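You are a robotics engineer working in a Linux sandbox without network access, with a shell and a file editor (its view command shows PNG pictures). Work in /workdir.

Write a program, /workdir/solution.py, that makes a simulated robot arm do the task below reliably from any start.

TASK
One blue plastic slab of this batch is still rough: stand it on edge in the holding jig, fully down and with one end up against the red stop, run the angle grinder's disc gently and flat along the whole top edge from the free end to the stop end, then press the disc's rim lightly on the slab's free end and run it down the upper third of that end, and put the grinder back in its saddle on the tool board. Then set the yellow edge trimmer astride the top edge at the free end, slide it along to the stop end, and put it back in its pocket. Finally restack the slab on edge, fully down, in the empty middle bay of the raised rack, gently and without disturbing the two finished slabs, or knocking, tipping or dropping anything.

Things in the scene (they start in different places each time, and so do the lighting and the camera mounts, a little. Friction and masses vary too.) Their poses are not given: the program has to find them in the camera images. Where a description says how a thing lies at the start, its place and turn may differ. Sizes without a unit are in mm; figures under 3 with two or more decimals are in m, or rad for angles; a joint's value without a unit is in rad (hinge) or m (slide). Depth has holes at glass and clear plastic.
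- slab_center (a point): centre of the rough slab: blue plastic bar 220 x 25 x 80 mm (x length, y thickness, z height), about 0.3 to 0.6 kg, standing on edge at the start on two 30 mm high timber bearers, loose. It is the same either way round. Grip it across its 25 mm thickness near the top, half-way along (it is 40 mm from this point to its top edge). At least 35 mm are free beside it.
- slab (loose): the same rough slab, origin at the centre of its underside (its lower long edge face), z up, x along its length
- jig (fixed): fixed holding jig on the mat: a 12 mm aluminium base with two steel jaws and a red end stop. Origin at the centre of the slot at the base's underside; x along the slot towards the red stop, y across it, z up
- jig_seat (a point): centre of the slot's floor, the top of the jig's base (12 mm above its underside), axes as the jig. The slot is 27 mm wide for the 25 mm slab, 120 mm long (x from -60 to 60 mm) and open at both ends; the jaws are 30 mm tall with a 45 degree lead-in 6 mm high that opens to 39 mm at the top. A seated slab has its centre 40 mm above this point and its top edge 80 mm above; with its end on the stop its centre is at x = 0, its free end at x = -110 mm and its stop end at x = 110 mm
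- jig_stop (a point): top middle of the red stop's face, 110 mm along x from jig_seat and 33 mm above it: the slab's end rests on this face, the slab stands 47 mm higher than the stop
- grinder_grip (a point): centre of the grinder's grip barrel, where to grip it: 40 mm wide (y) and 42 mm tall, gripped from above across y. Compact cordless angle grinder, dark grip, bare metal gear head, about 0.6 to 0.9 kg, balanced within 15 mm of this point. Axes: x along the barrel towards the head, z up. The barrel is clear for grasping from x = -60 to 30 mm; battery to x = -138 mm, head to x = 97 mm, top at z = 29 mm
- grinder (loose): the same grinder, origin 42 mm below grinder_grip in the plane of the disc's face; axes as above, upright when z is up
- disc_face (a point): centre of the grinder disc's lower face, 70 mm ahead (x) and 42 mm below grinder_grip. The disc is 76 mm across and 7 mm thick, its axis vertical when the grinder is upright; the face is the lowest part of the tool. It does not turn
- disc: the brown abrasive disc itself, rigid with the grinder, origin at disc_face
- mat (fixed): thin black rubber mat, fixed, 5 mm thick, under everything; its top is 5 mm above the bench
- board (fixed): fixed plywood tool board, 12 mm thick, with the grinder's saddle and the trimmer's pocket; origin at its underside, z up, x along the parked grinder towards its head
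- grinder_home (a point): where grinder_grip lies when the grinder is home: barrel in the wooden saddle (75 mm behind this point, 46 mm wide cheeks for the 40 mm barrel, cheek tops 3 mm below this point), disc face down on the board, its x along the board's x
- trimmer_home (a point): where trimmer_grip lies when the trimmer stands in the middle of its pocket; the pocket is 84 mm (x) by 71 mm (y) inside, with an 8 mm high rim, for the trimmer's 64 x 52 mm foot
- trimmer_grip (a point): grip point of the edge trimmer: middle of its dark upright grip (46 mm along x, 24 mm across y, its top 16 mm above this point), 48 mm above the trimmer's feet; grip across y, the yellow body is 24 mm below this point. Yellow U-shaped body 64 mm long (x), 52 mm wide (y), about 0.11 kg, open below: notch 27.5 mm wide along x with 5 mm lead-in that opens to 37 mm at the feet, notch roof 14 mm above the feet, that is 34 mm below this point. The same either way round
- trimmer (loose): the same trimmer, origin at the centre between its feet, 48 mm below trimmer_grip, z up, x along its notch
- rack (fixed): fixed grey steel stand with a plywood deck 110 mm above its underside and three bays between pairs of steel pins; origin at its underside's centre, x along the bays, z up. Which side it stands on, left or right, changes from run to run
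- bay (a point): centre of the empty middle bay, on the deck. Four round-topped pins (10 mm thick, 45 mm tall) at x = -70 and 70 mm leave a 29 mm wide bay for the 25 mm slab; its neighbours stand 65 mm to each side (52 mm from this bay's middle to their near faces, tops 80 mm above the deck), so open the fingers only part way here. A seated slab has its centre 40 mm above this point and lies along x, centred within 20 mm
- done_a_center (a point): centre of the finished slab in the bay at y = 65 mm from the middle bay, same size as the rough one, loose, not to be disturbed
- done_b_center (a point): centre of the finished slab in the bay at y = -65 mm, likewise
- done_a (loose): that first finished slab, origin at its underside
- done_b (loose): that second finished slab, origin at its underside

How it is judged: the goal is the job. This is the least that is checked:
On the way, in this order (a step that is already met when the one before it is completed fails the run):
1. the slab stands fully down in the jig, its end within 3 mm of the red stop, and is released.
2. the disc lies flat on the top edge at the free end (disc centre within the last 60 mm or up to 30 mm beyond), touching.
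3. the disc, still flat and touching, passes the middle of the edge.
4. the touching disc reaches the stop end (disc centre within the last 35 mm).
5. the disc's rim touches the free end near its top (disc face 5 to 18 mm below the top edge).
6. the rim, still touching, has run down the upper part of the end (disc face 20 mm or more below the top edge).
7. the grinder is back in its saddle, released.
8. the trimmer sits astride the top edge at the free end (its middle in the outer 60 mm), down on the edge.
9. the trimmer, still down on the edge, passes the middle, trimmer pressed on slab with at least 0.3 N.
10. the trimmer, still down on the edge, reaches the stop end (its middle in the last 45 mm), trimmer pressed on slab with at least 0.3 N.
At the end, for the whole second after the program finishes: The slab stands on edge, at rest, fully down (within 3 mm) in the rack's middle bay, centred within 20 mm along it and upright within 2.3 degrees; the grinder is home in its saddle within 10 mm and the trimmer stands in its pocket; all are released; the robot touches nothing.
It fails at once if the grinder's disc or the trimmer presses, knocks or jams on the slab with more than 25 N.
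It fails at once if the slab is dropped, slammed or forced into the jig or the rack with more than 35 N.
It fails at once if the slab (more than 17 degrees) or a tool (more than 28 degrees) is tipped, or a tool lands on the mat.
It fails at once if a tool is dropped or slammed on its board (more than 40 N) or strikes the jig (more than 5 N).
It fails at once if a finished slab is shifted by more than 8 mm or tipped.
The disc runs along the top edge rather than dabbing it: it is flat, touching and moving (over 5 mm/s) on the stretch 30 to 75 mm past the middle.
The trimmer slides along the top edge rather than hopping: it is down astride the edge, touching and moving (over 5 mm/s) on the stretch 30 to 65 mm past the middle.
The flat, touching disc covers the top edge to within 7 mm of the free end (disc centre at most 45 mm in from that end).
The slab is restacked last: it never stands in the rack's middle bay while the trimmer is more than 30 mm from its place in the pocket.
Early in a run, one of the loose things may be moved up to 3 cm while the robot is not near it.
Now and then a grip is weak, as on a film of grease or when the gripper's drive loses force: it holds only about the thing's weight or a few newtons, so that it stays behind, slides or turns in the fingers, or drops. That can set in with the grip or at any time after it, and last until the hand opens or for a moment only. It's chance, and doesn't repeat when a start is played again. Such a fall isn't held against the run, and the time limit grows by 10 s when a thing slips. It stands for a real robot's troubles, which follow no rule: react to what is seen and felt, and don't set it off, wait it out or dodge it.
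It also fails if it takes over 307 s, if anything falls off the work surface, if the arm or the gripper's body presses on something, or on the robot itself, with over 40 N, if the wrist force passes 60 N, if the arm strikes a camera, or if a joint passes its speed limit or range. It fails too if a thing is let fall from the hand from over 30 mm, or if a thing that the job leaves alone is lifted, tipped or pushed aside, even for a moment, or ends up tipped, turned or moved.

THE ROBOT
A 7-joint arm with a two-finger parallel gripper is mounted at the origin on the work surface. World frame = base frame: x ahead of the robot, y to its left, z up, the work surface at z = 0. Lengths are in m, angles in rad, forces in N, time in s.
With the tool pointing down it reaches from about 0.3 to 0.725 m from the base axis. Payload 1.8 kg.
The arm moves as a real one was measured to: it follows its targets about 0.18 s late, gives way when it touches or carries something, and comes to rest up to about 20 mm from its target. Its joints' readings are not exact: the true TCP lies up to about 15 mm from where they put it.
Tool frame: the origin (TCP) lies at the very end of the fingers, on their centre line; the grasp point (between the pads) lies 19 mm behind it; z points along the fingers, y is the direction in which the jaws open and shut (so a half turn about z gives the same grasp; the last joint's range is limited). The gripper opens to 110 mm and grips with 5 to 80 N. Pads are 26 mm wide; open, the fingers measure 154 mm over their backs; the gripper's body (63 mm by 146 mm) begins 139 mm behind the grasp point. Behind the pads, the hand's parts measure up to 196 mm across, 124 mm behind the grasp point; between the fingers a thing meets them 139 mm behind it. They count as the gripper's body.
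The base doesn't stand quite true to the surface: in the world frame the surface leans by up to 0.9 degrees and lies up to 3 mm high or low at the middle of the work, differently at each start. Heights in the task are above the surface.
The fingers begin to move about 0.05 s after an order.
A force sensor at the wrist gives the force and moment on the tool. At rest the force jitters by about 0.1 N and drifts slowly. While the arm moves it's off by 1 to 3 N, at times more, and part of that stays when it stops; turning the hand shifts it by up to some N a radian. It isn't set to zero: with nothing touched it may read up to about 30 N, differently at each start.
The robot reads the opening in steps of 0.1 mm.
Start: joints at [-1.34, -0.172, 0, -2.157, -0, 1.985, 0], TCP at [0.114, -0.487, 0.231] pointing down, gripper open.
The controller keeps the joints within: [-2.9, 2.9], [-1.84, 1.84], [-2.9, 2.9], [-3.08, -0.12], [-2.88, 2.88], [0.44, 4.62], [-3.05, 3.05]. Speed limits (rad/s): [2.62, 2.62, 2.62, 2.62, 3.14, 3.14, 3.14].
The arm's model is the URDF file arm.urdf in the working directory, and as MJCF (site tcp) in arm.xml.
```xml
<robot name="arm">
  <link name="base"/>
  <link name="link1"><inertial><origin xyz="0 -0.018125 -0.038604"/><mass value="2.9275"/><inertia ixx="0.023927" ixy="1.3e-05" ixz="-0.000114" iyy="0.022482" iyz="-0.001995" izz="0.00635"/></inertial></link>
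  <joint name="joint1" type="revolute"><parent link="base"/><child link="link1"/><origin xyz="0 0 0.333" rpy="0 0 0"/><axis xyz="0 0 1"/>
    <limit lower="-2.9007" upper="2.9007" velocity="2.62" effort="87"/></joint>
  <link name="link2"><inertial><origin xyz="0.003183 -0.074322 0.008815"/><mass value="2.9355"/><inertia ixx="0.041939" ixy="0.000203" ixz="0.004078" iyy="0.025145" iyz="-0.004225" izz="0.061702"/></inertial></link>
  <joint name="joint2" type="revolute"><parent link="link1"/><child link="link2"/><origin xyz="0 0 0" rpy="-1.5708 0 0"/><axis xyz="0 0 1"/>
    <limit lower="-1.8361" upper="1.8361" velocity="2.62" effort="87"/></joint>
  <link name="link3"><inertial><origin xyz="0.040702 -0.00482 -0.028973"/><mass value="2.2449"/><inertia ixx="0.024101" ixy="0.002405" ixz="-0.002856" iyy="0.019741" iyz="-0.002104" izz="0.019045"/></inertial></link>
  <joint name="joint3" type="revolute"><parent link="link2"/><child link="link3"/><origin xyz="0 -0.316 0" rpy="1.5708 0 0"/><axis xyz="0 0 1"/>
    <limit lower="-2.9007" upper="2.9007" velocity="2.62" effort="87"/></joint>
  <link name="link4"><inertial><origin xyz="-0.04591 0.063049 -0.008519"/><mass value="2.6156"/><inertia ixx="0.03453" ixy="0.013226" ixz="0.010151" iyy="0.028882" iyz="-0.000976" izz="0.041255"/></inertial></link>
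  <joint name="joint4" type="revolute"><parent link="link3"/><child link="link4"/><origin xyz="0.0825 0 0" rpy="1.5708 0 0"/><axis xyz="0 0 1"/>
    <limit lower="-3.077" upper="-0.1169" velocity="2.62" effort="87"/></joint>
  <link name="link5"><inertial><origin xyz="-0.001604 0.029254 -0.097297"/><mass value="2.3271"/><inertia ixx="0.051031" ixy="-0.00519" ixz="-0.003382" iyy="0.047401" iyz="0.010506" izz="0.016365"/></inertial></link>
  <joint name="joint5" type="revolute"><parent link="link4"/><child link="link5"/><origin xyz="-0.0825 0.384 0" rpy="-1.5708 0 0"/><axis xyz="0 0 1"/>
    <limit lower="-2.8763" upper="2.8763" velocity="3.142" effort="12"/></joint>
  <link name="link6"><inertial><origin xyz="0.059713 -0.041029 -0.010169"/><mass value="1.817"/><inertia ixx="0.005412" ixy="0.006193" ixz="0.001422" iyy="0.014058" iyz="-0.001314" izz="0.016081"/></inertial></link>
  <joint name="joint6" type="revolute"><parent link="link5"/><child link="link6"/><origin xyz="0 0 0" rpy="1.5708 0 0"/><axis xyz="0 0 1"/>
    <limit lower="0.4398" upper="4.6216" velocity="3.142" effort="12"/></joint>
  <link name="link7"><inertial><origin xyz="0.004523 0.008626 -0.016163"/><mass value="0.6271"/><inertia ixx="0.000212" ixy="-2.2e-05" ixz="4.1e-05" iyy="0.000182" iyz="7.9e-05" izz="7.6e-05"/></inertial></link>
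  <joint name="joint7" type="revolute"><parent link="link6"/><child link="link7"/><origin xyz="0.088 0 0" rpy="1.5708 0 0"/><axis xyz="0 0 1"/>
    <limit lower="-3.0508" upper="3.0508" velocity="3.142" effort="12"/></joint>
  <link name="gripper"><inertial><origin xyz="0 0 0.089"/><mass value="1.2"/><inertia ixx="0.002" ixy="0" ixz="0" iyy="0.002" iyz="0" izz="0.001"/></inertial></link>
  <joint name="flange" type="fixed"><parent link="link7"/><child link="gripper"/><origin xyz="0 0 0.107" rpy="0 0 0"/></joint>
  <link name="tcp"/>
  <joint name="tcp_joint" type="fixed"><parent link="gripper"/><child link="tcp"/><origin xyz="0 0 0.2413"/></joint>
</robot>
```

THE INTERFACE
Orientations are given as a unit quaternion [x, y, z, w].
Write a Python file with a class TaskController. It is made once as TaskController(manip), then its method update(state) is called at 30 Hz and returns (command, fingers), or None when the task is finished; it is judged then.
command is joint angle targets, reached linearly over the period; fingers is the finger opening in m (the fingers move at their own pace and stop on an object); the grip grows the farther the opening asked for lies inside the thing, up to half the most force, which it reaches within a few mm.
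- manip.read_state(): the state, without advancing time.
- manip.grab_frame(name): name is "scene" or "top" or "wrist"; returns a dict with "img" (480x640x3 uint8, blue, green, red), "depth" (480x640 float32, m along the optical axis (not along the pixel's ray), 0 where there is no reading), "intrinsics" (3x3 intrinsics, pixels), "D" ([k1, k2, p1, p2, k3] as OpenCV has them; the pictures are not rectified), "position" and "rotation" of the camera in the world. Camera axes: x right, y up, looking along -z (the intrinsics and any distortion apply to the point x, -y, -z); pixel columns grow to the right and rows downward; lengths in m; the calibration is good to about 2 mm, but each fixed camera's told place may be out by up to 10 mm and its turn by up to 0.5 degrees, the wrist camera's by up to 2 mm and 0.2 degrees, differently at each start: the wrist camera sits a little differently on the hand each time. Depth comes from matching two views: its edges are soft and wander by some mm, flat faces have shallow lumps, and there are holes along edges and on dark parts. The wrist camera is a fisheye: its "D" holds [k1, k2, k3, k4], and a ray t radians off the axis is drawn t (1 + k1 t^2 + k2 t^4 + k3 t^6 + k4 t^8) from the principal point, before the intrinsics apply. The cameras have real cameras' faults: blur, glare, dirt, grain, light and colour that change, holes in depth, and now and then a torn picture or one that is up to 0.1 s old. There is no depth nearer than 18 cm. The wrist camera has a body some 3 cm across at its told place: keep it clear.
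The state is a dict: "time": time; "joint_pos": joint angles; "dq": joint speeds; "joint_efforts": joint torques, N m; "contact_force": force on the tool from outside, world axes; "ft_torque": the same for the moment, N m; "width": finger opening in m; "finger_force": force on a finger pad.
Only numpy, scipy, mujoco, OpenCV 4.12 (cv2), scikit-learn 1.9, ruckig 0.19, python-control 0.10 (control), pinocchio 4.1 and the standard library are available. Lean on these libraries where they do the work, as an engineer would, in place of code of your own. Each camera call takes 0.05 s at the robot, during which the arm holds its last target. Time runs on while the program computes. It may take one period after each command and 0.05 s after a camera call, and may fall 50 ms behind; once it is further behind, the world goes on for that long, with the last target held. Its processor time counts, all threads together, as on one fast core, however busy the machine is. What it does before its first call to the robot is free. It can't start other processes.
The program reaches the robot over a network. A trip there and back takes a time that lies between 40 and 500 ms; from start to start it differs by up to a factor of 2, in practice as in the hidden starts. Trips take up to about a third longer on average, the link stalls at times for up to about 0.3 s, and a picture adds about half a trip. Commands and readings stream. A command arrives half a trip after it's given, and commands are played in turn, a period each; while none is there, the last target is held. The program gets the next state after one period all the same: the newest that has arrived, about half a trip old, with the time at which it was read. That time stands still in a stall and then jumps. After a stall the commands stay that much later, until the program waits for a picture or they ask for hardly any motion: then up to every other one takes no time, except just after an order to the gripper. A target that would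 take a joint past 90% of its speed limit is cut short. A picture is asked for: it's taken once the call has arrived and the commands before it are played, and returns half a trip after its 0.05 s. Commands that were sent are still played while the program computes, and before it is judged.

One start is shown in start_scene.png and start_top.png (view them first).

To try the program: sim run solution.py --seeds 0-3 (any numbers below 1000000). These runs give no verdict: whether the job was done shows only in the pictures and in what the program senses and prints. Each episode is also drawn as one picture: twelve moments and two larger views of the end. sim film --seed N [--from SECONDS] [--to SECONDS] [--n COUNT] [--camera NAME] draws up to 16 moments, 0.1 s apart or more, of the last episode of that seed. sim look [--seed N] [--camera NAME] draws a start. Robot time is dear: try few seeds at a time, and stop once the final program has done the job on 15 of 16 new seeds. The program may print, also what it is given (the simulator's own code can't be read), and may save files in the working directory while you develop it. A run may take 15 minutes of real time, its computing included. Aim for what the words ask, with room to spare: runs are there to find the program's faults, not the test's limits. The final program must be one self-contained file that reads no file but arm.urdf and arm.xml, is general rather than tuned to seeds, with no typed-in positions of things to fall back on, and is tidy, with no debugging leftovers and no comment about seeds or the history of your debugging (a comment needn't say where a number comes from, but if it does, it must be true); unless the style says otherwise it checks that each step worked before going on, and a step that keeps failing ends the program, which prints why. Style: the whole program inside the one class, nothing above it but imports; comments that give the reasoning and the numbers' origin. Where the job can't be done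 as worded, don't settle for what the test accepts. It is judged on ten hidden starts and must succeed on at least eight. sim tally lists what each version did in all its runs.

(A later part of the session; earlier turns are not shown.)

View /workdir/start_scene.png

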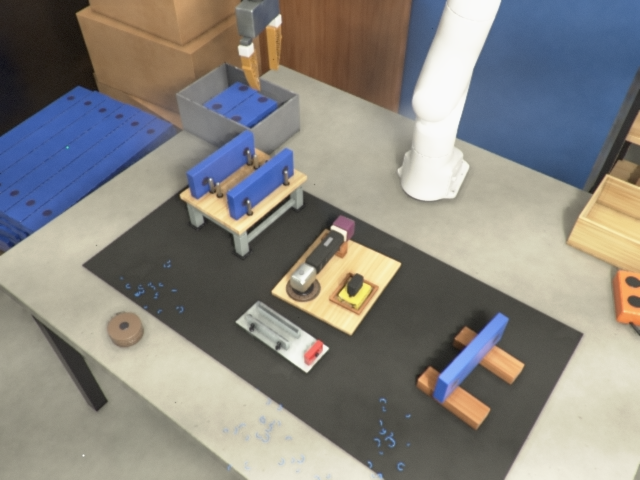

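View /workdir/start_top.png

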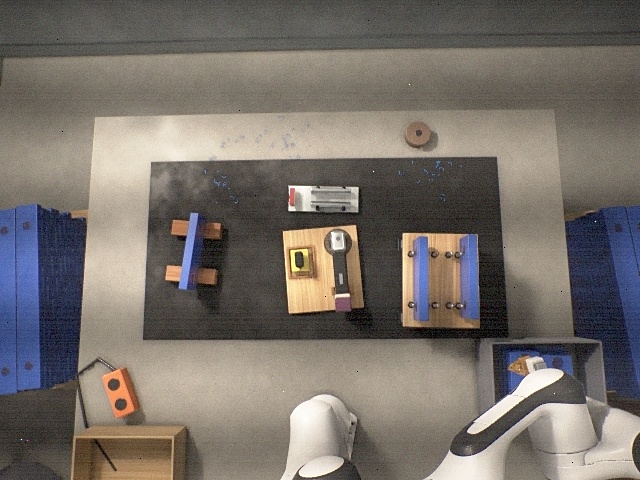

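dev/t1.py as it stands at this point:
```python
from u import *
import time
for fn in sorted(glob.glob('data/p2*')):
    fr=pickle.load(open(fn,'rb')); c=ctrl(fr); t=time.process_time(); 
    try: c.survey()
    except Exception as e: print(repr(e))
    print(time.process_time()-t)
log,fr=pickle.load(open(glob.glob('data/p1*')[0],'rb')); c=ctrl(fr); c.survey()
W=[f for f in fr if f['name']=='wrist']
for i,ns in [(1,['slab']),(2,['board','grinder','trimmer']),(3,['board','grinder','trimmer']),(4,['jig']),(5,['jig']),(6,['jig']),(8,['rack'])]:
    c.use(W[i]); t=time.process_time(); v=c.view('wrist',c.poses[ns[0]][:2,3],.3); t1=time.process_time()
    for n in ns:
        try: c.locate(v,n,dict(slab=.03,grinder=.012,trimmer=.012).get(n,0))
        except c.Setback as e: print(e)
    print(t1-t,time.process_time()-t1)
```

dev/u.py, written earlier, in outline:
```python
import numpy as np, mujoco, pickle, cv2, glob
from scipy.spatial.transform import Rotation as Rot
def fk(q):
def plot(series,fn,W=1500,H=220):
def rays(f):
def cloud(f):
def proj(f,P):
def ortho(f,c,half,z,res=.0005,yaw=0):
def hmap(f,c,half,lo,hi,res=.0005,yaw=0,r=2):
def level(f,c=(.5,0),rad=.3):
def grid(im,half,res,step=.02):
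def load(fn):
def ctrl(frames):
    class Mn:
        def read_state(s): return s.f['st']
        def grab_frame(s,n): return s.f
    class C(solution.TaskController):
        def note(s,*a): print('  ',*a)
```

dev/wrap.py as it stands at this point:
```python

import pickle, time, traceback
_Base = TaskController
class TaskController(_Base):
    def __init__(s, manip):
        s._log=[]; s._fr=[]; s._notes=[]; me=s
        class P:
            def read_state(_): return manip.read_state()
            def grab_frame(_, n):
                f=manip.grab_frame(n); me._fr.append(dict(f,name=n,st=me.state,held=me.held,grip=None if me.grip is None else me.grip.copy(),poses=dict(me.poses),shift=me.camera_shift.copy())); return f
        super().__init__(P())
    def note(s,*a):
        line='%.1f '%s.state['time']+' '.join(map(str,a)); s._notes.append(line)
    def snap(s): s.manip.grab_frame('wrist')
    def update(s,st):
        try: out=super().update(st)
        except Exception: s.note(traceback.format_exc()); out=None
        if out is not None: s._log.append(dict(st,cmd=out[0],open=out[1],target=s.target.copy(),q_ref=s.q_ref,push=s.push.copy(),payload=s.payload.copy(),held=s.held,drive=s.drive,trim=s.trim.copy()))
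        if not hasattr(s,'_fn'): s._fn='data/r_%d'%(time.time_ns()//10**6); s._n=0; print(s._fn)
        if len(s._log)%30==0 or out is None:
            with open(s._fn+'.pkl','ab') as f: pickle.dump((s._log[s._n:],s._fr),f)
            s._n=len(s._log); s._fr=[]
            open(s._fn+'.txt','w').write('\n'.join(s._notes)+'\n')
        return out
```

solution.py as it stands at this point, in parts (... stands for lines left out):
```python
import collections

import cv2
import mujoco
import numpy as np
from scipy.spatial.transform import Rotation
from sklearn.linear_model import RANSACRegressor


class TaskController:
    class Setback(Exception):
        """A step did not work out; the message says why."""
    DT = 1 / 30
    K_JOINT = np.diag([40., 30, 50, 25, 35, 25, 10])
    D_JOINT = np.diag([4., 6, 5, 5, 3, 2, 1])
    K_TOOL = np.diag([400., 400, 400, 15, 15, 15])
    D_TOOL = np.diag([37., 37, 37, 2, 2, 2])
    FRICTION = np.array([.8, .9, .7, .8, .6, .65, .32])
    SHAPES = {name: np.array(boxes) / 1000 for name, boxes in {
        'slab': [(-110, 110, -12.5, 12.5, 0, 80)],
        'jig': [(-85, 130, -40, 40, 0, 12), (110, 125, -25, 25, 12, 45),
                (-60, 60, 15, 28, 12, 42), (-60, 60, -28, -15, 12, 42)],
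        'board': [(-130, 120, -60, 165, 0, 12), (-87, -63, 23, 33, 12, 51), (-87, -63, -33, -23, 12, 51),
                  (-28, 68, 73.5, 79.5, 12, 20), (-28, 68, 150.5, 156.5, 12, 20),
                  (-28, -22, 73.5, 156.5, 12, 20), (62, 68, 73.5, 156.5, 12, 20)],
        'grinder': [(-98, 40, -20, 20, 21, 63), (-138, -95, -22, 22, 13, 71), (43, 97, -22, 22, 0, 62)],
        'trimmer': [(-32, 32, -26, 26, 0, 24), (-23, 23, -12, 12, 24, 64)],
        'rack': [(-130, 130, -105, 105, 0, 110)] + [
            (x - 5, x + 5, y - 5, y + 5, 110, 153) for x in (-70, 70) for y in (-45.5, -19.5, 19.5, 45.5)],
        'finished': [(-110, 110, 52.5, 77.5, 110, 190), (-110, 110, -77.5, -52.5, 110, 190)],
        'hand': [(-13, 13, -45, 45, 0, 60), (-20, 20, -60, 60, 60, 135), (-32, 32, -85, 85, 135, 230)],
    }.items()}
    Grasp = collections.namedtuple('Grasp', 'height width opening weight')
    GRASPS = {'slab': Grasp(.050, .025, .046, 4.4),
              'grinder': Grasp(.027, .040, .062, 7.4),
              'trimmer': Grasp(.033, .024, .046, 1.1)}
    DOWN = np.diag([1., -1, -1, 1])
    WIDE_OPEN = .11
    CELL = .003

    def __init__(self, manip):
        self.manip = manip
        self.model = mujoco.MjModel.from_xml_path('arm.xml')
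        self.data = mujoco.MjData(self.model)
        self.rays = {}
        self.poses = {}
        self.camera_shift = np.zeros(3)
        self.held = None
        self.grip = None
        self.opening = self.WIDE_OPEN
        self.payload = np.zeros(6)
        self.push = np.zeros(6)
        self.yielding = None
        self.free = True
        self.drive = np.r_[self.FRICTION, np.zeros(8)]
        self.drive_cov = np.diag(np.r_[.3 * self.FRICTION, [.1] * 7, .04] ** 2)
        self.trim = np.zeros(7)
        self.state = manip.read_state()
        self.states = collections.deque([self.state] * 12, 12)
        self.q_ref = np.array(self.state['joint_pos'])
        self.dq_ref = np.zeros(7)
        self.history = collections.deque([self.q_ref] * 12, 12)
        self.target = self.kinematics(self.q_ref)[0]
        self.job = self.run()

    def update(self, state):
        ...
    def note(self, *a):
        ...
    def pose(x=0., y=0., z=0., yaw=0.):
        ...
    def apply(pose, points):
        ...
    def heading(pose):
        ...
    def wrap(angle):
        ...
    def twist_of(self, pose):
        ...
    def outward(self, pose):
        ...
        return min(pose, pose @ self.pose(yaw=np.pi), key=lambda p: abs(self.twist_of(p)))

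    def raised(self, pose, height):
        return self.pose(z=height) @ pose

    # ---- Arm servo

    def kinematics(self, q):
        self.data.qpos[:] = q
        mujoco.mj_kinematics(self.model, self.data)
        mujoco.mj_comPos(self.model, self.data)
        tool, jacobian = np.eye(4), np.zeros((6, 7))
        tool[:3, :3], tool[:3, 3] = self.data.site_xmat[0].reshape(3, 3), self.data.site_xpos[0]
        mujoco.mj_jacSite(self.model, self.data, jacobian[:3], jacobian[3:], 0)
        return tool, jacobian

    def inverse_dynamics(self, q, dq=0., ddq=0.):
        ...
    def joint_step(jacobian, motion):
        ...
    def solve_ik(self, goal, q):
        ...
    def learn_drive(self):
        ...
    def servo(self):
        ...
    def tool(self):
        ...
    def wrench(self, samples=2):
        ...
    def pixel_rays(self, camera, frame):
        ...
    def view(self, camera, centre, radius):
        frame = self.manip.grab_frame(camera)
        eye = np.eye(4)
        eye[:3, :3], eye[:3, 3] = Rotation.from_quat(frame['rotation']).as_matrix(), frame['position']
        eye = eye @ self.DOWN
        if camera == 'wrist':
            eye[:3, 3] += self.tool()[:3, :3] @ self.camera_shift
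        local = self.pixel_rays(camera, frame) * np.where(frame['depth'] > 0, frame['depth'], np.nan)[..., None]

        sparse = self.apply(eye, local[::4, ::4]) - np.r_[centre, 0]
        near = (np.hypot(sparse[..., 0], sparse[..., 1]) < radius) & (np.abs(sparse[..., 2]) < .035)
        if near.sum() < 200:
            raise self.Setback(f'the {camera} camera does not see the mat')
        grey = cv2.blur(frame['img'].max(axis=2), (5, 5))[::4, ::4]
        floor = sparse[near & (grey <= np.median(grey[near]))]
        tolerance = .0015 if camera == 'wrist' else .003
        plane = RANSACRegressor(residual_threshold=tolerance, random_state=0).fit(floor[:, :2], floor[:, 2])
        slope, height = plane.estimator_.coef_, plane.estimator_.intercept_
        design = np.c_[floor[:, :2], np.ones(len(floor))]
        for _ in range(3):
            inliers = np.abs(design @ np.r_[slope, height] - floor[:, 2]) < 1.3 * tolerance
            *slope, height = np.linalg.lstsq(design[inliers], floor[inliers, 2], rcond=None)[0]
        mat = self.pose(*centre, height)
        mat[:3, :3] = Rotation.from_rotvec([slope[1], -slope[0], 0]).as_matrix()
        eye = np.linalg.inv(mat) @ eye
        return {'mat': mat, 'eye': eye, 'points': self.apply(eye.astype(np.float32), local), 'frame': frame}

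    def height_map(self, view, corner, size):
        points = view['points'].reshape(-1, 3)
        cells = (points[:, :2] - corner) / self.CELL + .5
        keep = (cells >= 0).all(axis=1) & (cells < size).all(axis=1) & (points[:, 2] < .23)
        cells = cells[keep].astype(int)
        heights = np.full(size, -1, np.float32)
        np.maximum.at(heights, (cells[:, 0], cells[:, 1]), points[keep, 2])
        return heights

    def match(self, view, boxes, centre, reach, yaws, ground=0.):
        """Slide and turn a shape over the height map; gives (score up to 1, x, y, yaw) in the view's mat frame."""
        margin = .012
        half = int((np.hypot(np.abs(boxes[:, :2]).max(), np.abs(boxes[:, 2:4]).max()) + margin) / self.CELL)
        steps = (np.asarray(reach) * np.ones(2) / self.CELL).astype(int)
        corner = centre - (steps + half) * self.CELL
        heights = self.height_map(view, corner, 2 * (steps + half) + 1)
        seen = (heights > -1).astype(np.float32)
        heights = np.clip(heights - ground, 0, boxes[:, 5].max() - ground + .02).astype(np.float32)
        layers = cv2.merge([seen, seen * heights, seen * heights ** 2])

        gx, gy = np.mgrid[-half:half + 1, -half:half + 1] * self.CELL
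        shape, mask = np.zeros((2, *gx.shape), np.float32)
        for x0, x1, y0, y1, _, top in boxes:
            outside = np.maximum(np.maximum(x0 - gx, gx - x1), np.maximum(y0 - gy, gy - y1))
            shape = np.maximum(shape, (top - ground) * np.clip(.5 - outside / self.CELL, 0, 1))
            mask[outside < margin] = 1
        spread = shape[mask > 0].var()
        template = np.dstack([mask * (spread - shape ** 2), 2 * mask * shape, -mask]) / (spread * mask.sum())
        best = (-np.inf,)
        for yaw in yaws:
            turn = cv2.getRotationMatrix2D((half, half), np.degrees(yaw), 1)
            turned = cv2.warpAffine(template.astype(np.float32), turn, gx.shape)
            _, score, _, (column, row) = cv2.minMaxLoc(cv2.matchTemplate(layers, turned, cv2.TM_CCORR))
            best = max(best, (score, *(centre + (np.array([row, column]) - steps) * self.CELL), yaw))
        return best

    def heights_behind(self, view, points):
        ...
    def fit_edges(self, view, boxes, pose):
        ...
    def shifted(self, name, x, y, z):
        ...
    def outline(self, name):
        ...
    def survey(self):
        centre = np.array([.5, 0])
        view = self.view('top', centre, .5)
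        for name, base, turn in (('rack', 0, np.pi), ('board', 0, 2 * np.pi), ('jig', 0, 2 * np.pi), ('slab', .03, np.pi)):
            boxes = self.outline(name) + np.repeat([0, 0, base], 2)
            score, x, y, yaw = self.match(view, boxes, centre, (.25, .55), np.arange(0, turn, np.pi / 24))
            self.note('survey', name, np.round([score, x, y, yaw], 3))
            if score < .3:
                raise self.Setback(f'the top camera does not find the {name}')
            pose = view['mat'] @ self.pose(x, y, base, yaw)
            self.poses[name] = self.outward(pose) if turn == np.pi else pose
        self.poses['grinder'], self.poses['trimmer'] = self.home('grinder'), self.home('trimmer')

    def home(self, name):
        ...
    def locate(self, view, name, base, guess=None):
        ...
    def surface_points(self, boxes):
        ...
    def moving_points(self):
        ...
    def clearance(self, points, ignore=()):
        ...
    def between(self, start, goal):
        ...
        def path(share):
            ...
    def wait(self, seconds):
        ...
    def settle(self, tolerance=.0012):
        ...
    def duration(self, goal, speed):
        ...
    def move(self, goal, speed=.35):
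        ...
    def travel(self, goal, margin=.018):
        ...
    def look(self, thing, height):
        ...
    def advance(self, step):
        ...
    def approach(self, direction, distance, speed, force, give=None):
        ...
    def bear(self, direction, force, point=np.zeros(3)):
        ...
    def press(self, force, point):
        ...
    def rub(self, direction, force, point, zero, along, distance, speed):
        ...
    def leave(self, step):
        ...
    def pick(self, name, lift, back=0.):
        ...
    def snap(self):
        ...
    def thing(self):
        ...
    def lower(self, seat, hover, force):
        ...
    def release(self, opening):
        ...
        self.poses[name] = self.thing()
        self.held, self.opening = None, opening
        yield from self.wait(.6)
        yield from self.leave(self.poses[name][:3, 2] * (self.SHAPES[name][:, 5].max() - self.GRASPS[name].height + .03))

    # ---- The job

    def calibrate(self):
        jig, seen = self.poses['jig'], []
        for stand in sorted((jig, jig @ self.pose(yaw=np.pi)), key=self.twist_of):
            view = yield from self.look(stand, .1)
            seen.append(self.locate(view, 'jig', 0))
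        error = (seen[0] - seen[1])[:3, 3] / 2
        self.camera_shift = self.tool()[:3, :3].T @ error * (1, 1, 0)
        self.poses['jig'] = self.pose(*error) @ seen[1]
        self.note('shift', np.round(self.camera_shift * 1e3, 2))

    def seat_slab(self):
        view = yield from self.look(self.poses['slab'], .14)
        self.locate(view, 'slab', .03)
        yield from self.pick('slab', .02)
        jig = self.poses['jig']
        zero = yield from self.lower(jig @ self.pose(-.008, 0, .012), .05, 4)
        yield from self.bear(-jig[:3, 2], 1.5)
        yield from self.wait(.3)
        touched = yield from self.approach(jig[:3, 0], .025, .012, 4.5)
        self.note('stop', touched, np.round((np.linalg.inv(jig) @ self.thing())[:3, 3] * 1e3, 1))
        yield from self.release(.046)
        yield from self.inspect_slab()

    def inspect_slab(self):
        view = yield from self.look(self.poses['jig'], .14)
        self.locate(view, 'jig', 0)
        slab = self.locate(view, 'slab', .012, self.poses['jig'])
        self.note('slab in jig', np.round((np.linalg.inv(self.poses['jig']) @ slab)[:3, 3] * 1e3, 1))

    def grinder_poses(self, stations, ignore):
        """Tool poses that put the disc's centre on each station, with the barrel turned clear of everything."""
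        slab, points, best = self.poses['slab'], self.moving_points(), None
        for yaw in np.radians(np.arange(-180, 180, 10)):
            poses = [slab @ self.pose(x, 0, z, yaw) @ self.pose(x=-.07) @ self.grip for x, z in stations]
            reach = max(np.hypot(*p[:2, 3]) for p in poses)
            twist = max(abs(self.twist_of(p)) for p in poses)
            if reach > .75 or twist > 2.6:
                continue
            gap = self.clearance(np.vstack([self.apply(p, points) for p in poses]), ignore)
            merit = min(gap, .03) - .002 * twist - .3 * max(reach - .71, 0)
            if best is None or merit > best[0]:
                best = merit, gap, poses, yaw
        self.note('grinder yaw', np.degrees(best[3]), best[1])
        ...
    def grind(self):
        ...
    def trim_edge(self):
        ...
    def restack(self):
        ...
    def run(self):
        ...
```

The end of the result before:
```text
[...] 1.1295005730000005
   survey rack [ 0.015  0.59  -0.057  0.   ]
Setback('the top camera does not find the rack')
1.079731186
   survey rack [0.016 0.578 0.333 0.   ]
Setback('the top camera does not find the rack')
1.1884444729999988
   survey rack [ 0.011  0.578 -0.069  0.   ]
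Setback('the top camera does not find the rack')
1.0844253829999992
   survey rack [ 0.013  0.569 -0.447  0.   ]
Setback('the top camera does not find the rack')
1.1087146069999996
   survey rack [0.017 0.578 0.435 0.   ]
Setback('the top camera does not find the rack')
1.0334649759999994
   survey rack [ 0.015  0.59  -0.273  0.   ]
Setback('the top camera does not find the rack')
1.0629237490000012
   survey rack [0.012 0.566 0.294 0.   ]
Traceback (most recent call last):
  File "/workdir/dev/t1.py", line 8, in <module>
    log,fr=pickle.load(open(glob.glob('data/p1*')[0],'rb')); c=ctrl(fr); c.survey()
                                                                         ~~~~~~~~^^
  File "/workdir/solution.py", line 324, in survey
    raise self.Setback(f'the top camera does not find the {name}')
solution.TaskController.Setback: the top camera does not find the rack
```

```bash
cd /workdir; sed -i 's/self.match(view, boxes, centre, (.25, .55)/self.match(view, boxes, np.zeros(2), (.25, .55)/' solution.py; python dev/t1.py
```

```text
   survey rack [ 0.505 -0.06   0.327  3.011]
   survey board [ 0.746 -0.078  0.     6.152]
   survey jig [ 0.544  0.171 -0.087  1.702]
   survey slab [ 0.316 -0.051 -0.345  0.262]
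5.893394894
   survey rack [ 0.503 -0.003 -0.402  3.011]
   survey board [ 0.711  0.003 -0.066  6.152]
   survey jig [ 0.471  0.207 -0.027  1.571]
   survey slab [ 0.337 -0.03   0.441  3.011]
5.295675000999999
   survey rack [ 0.523 -0.099  0.318  3.011]
   survey board [ 0.728 -0.081 -0.108  0.   ]
   survey jig [0.547 0.105 0.072 1.571]
   survey slab [ 0.35  -0.042 -0.273  0.   ]
5.451861655999998
   survey rack [ 0.542 -0.051 -0.3    3.011]
   survey board [ 0.775 -0.081 -0.045  0.   ]
   survey jig [ 0.531  0.141 -0.003  1.571]
   survey slab [ 0.376 -0.069  0.312  2.749]
5.215916629000002
   survey rack [ 0.485 -0.06  -0.363  0.   ]
   survey board [ 0.712 -0.033 -0.048  6.152]
   survey jig [0.427 0.195 0.069 1.702]
   survey slab [ 0.405 -0.009  0.33   2.749]
5.561397038999999
   survey rack [ 0.481 -0.012  0.366  0.131]
   survey board [ 0.76  -0.063 -0.045  0.   ]
   survey jig [0.517 0.159 0.024 1.44 ]
   survey slab [ 0.33   0.027 -0.363  0.   ]
4.996207097000003
   survey rack [ 0.502 -0.111  0.372  0.131]
   survey board [ 0.645 -0.033  0.036  0.   ]
   survey jig [ 0.507  0.189 -0.045  1.702]
   survey slab [ 0.371 -0.096 -0.288  3.011]
5.3222087689999995
   survey rack [ 0.518 -0.045 -0.303  0.   ]
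   survey board [ 0.783 -0.051  0.039  0.   ]
   survey jig [ 0.514  0.153 -0.105  1.44 ]
   survey slab [ 0.27  -0.084  0.399  0.   ]
Setback('the top camera does not find the slab')
5.720560329000001
   survey rack [ 0.518 -0.123 -0.321  0.131]
   survey board [ 0.771 -0.072 -0.009  0.   ]
   survey jig [0.549 0.138 0.042 1.571]
   survey slab [ 0.396 -0.033  0.357  3.011]
6.542015716999998
   survey rack [ 0.505  0.    -0.339  3.011]
   survey board [ 0.711 -0.081 -0.12   0.   ]
   survey jig [ 0.511  0.183 -0.018  1.571]
   survey slab [ 0.431 -0.12   0.354  0.   ]
5.834853685999995
   survey rack [ 0.505 -0.084  0.345  3.011]
   survey board [ 0.758 -0.06  -0.105  0.   ]
   survey jig [0.538 0.162 0.096 1.44 ]
   survey slab [ 0.364 -0.012 -0.387  3.011]
6.2562732379999915
   survey rack [ 0.531 -0.042  0.294  3.011]
   survey board [ 0.71  -0.048 -0.165  0.131]
   survey jig [0.457 0.156 0.051 1.702]
   survey slab [ 0.335 -0.045 -0.417  2.88 ]
5.718913983000007
   survey rack [ 0.464 -0.024  0.417  0.   ]
   survey board [ 0.708 -0.051  0.03   0.   ]
   survey jig [0.469 0.18  0.114 1.702]
   survey slab [ 0.441 -0.069 -0.27   0.393]
   edges 0.73 0.62 grow -1.12 rise -0.29
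   locate slab 0.53 0.62 [ 440.4 -305.5   40. ] 20.0
0.08270905899999548 0.18581847200000823
   edges 0.86 0.6 grow -0.41 rise -0.62
   locate board 0.76 0.6 [463.7   3.2  10.3] -4.21
   edges 0.67 0.45 grow -2.71 rise -1.93
   locate grinder 0.66 0.45 [466.3   3.7  22.3] -4.01
   edges 0.8 0.59 grow -1.29 rise -0.82
   locate trimmer 0.63 0.59 [495.9 114.9  20.3] -6.74
0.032831475000008936 0.5905376409999974
   edges 0.78 0.55 grow -0.42 rise -0.44
   locate board 0.62 0.55 [462.2   7.4  10.7] -3.97
   edges 0.7 0.47 grow -2.5 rise -1.96
   locate grinder 0.61 0.47 [463.6   7.9  22.7] -3.52
   edges 0.8 0.59 grow -1.33 rise -0.58
   locate trimmer 0.63 0.59 [493.8 118.8  21. ] -5.94
0.031166371999987064 0.5892382390000108
   edges 0.79 0.53 grow -0.96 rise -0.6
   locate jig 0.61 0.53 [698.3  87.7   9. ] 97.91
0.030861935000004337 0.19214249099999847
   edges 0.87 0.59 grow -0.78 rise -0.32
   locate jig 0.41 0.59 [699.1  85.8   8.3] 97.79
0.02806516299999373 0.2066276230000028
   edges 0.55 0.37 grow -0.76 rise -0.62
   locate jig 0.03 0.37 [699.6  87.2   8.5] 98.0
the jig is not where it should be
0.029407026000001224 0.20973638699999242
   edges 0.58 0.37 grow -1.64 rise 0.12
   locate rack 0.6 0.37 [504.5 397.9  11.6] -2.25
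0.03188641799999914 0.23186071799999297
```

```bash
cd /workdir; python - <<'E'
s=open('solution.py').read()
s=s.replace("""        eye = np.linalg.inv(mat) @ eye
        return {""","""        if camera == 'wrist':
            hand = self.apply((np.linalg.inv(self.tool()) @ eye).astype(np.float32), local)
            local[(np.abs(hand[..., 0]) < .03) & (np.abs(np.abs(hand[..., 1]) - self.state['width'] / 2 - .012) < .022) & (hand[..., 2] < .012)] = np.nan
        eye = np.linalg.inv(mat) @ eye
        return {""")
s=s.replace("spread = shape[mask > 0].var()","spread = np.mean(shape[mask > 0] ** 2)")
open('solution.py','w').write(s)
E
cat > dev/t2.py <<'E'
from u import *
from scipy.optimize import least_squares
log,fr=pickle.load(open(glob.glob('data/p1*')[0],'rb')); c=ctrl(fr); c.survey()
W=[f for f in fr if f['name']=='wrist']
obs=[]
for i,ns in [(1,['board']),(2,['board','jig']),(3,['board']),(4,['jig']),(5,['jig']),(6,['jig']),(7,['board']),(8,['rack']),(9,['jig'])]:
    c.use(W[i]); 
    for n in ns:
        v=c.view('wrist',c.poses[n][:2,3],.3); p=c.locate(v,n,0); obs.append((n,W[i]['st']['joint_pos'],np.linalg.inv(c.tool())@p))
names=['board','jig','rack']
def T(x):
    a=np.eye(4); a[:3,:3]=Rot.from_rotvec(x[3:]).as_matrix(); a[:3,3]=x[:3]; return a
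def res(x,pr=1):
    r=[]
    for n,q,rel in obs:
        k=names.index(n); P=c.kinematics(q+x[:7])[0]@T(x[7:13])@rel
        O=T([0,0,x[13],x[14],x[15],0])@c.pose(x[16+3*k],x[17+3*k],0,x[18+3*k]); E=np.linalg.inv(O)@P
        r+=[*E[:3,3]/.0007,*Rot.from_matrix(E[:3,:3]).as_rotvec()/[.0015,.0015,.004]]
    return np.r_[r,x[:7]/np.array([1e-4,*[.012*pr]*5,1e-4]),x[7:10]/.0015,x[10:13]/.003]
x0=np.r_[np.zeros(16),np.ravel([[*c.poses[n][:2,3],c.heading(c.poses[n])] for n in names])]
for pr in (1e-3,1):
    s=least_squares(res,x0,args=(pr,)); print(s.x[:16]*1e3); print((s.fun[:6*len(obs)].reshape(-1,6)*[.7,.7,.7,.086,.086,.23]).round(2))
print(np.sqrt(np.diag(np.linalg.inv(s.jac.T@s.jac)))[:16]*1e3)
E
python dev/t2.py
```

```text
   survey rack [ 0.593 -0.03   0.414  0.   ]
   survey board [ 0.774 -0.051  0.03   0.   ]
   survey jig [0.58  0.18  0.114 1.702]
   survey slab [ 0.573 -0.081  0.027  0.   ]
   edges 0.74 0.41 grow 0.18 rise -1.46
   locate board 0.43 0.41 [454.4  -5.6   0.8] -4.33
   edges 0.86 0.6 grow -0.4 rise -0.59
   locate board 0.84 0.6 [463.7   3.2  10.3] -4.21
   edges 0.83 0.51 grow -1.27 rise -1.24
   locate jig 0.62 0.51 [699.4  83.1  10.1] 97.71
   edges 0.78 0.55 grow -0.42 rise -0.43
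   locate board 0.79 0.55 [462.2   7.4  10.7] -3.97
   edges 0.79 0.53 grow -0.95 rise -0.57
   locate jig 0.75 0.53 [698.3  87.8   9. ] 97.91
   edges 0.87 0.6 grow -0.78 rise -0.32
   locate jig 0.74 0.6 [699.1  85.8   8.3] 97.78
   edges 0.55 0.36 grow -0.77 rise -0.63
   locate jig 0.38 0.36 [699.6  87.2   8.5] 98.01
   edges 0.84 0.55 grow -0.56 rise -0.79
   locate board 0.83 0.55 [464.4   0.8  10.2] -4.55
   edges 0.59 0.38 grow -1.63 rise 0.13
   locate rack 0.69 0.38 [504.5 397.9  11.6] -2.25
   edges 0.89 0.58 grow -0.99 rise -0.65
   locate jig 0.8 0.58 [700.1  84.2   8.1] 97.57
[ -0.       0.002    0.0001  -0.0027   0.0034  -0.0027   0.0139   0.3803  -0.0331   0.3818   5.603    0.0525  12.5463   6.6356 -13.7624  -5.5324]
[[-3.3  -6.86 -7.04 -0.69  0.87 -0.05]
 [ 1.4   1.79  0.76 -0.02 -0.01  0.04]
 [-3.55  0.18  0.78 -0.    0.   -0.09]
 [-0.37  5.05  1.23  0.13 -0.01  0.29]
 [ 2.23  0.57 -0.24 -0.07  0.    0.11]
 [ 0.75  1.03 -1.99  0.3   0.39 -0.  ]
 [ 1.1  -0.9  -0.61 -0.4   0.43  0.21]
 [ 2.27  0.02  0.62 -0.04 -0.05 -0.29]
 [ 0.   -0.    7.67  0.81 -0.58  0.  ]
 [-0.53 -0.88 -1.17 -0.04  0.17 -0.23]]
[ -0.       6.6106   5.9896  -1.4053  21.7002 -12.5506  -0.0048   0.6796   0.1414  -0.0037  -0.2241   0.8601  -4.3531  11.2617  -1.3667  12.9397]
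[[ 0.47 -0.9  -0.27  0.02 -0.02  0.16]
 [ 0.05  0.23 -0.12  0.    0.04 -0.  ]
 [-0.64  0.93 -0.28  0.05 -0.03  0.09]
 [-0.29  0.3  -0.01  0.    0.03 -0.04]
 [ 0.38  0.08  0.22 -0.02 -0.    0.  ]
 [ 0.11 -0.1   0.23  0.02 -0.   -0.09]
 [-0.05 -0.22  0.29 -0.    0.04  0.14]
 [-0.23  0.36 -0.29  0.01  0.02 -0.11]
 [ 0.   -0.   -0.   -0.02 -0.07  0.  ]
 [ 0.2  -0.69  0.23 -0.01  0.01 -0.14]]
[0.1    2.9611 1.8256 4.1309 1.0701 3.849  0.1    0.395  0.3948 1.4947 0.7622 0.7355 2.0132 2.1212 1.0046 1.6522]
```

```bash
cd /workdir; python - <<'E'
s=open('solution.py').read()
def rep(a,b,n=1):
    global s
    assert s.count(a)>=1,a
    s=s.replace(a,b)
rep("from scipy.spatial","from scipy.optimize import least_squares\nfrom scipy.spatial")
rep("self.camera_shift = np.zeros(3)","self.joint_error = np.zeros(7)\n        self.mount_error = np.eye(4)")
rep("""    def kinematics(self, q):
        self.data.qpos[:] = q
""","""    def kinematics(self, q, joint_error=None):
        self.data.qpos[:] = q + (self.joint_error if joint_error is None else joint_error)
""")
rep("""            eye[:3, 3] += self.tool()[:3, :3] @ self.camera_shift
""","""            self.state = self.manip.read_state()
            q = self.state['joint_pos']
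            eye = self.tool() @ self.mount_error @ np.linalg.inv(self.kinematics(q, np.zeros(7))[0]) @ eye
""")
rep("""        heights = np.full(size, -1, np.float32)
        np.maximum.at(heights, (cells[:, 0], cells[:, 1]), points[keep, 2])
        return heights
""","""        index = cells[:, 0] * size[1] + cells[:, 1]
        count, total = (np.bincount(index, weights, size.prod()).reshape(size) for weights in (None, points[keep, 2]))
        return (count > 0).astype(np.float32), total / np.maximum(count, 1)
""")
rep("""        heights = self.height_map(view, corner, 2 * (steps + half) + 1)
        seen = (heights > -1).astype(np.float32)
""","""        seen, heights = self.height_map(view, corner, 2 * (steps + half) + 1)
""")
rep("CELL = .003","CELL = .004")
rep("""            self.poses[name] = self.outward(pose) if turn == np.pi else pose
""","""            self.poses[name] = self.outward(pose) if turn == np.pi else pose
            local = self.apply(np.linalg.inv(self.pose(x, y, 0, yaw)), view['points'])[..., :2]
            view['points'][((local > boxes[0, 0:4:2]) & (local < boxes[0, 1:4:2])).all(axis=2)] = np.nan
""")
a=s.index("    def calibrate(self):"); b=s.index("    def seat_slab")
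s=s[:a]+'''    def calibrate(self):
        jig, board, rack = (self.poses[name] for name in ('jig', 'board', 'rack'))
        tour = [('board', board @ self.pose(-.03, .05), .27), ('board', board, .13)]
        tour += [('jig', stand, .11) for stand in sorted((jig, jig @ self.pose(yaw=np.pi)), key=self.twist_of)]
        tour.insert(0 if rack[1, 3] < board[1, 3] else 4, ('rack', rack, .24))
        sightings = []
        for name, stand, height in tour:
            view = yield from self.look(stand, height)
            seen = self.locate(view, name, 0)
            sightings.append((name, self.state['joint_pos'], np.linalg.inv(self.tool()) @ seen))

        def rigid(x):
            pose = self.pose(*x[:3])
            pose[:3, :3] = Rotation.from_rotvec(x[3:]).as_matrix()
            return pose

        def unpack(x):
            mat = rigid([0, 0, *x[11:14], 0])
            poses = {name: mat @ self.pose(a, b, 0, yaw) for name, (a, b, yaw) in zip(names, x[14:].reshape(3, 3))}
            return np.r_[0, x[:5], 0], rigid(x[5:11]), poses

        def misfit(x):
            joint_error, mount_error, poses = unpack(x)
            gaps = np.array([np.linalg.inv(poses[name]) @ self.kinematics(q, joint_error)[0] @ mount_error @ seen
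                             for name, q, seen in sightings])
            turns = Rotation.from_matrix(gaps[:, :3, :3]).as_rotvec() / (.0012, .0012, .004)
            return np.r_[gaps[:, :3, 3].ravel() / .0006, turns.ravel(), x[:11] / np.repeat([.012, .0012, .002], [5, 3, 3])]

        names = ('jig', 'board', 'rack')
        guess = np.r_[np.zeros(14), np.ravel([(*self.poses[n][:2, 3], self.heading(self.poses[n])) for n in names])]
        fit = least_squares(misfit, guess, method='lm', ftol=1e-4)
        self.joint_error, self.mount_error, poses = unpack(fit.x)
        self.poses.update(poses)
        self.poses['grinder'], self.poses['trimmer'] = self.home('grinder'), self.home('trimmer')
        self.target = self.kinematics(self.q_ref)[0]
        self.note('calib', np.round(fit.x[:14] * 1e3, 1), 'cost', round(fit.cost, 1), np.abs(fit.fun).max().round(1))

'''+s[b:]
open('solution.py','w').write(s)
E
sed -i 's/shift=me.camera_shift.copy()/cal=(me.joint_error,me.mount_error)/; s/^\(\s*\)f=manip.grab_frame(n); me._fr.append(dict(f,name=n,st=me.state/\1f=manip.grab_frame(n); me._fr.append(dict(f,name=n,st=manip.read_state()/' dev/wrap.py
cat > dev/go.sh <<'E'
cd /workdir; cat solution.py dev/wrap.py > dev/logged.py; sim run dev/logged.py --seeds $1 > dev/out_$1.txt 2>&1
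cat dev/out_$1.txt
E
python dev/t1.py | head -66 | awk '/survey/{printf "%s ",$0; next}{print}' | sed 's/survey//g; s/  */ /g'
```

```text
 rack [ 0.696 -0.064 0.328 3.011] board [ 0.901 -0.076 0. 6.152] jig [ 0.834 0.172 -0.088 1.702] slab [ 0.551 -0.048 -0.344 0.262] 3.8367109889999997
 rack [ 0.693 -0.004 -0.404 3.011] board [ 0.883 0. -0.064 6.152] jig [ 0.784 0.208 -0.024 1.571] slab [ 0.54 -0.028 0.444 3.011] 4.11047869
 rack [ 0.714 -0.1 0.316 3.011] board [ 0.883 -0.08 -0.108 0. ] jig [0.832 0.108 0.072 1.571] slab [ 0.583 -0.044 -0.272 0. ] 4.159740309
 rack [ 0.741 -0.056 -0.296 3.011] board [ 0.905 -0.08 -0.048 0. ] jig [ 0.828 0.14 -0.004 1.571] slab [ 0.59 -0.068 0.312 2.749] 3.749080731000001
 rack [ 0.703 -0.064 -0.36 0. ] board [ 0.876 -0.032 -0.048 6.152] jig [0.739 0.196 0.068 1.702] slab [ 0.577 -0.004 0.328 2.749] 3.3558057229999996
 rack [ 0.67 -0.012 0.364 0.131] board [ 0.904 -0.064 -0.044 0. ] jig [0.809 0.16 0.024 1.44 ] slab [ 0.57 0.024 -0.364 0. ] 3.511709732
 rack [ 0.694 -0.116 0.372 0.131] board [ 0.831 -0.032 0.036 0. ] jig [ 0.815 0.188 -0.044 1.702] slab [ 0.589 -0.1 -0.288 3.011] 3.7035493860000024
 rack [ 0.729 -0.048 -0.304 0. ] board [ 0.933 -0.048 0.04 0. ] jig [ 0.809 0.152 -0.104 1.44 ] slab [ 0.528 -0.088 0.404 0. ] 4.200910876999998
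 rack [ 0.71 -0.12 -0.32 0.131] board [ 0.927 -0.072 -0.008 0. ] jig [0.844 0.14 0.04 1.571] slab [ 0.574 -0.036 0.36 3.011] 4.222565925000005
 rack [ 0.726 -0.004 -0.336 3.011] board [ 0.869 -0.08 -0.12 0. ] jig [ 0.799 0.184 -0.016 1.571] slab [ 0.597 -0.12 0.356 0. ] 3.6596294269999987
 rack [ 0.701 -0.084 0.344 3.011] board [ 0.906 -0.06 -0.108 0. ] jig [0.807 0.16 0.096 1.44 ] slab [ 0.554 -0.012 -0.388 3.011] 3.3409464080000006
 rack [ 0.718 -0.048 0.296 3.011] board [ 0.883 -0.048 -0.164 0.131] jig [0.751 0.156 0.052 1.702] slab [ 0.541 -0.044 -0.42 2.88 ] 3.213967603999997
 rack [ 0.689 -0.028 0.416 0. ] board [ 0.887 -0.052 0.032 0. ] jig [0.787 0.18 0.112 1.702] slab [ 0.616 -0.068 -0.272 0.393] edges 0.72 0.61 grow -1.13 rise -0.25
 locate slab 0.66 0.61 [ 441.5 -305.2 39.9] 20.04
```

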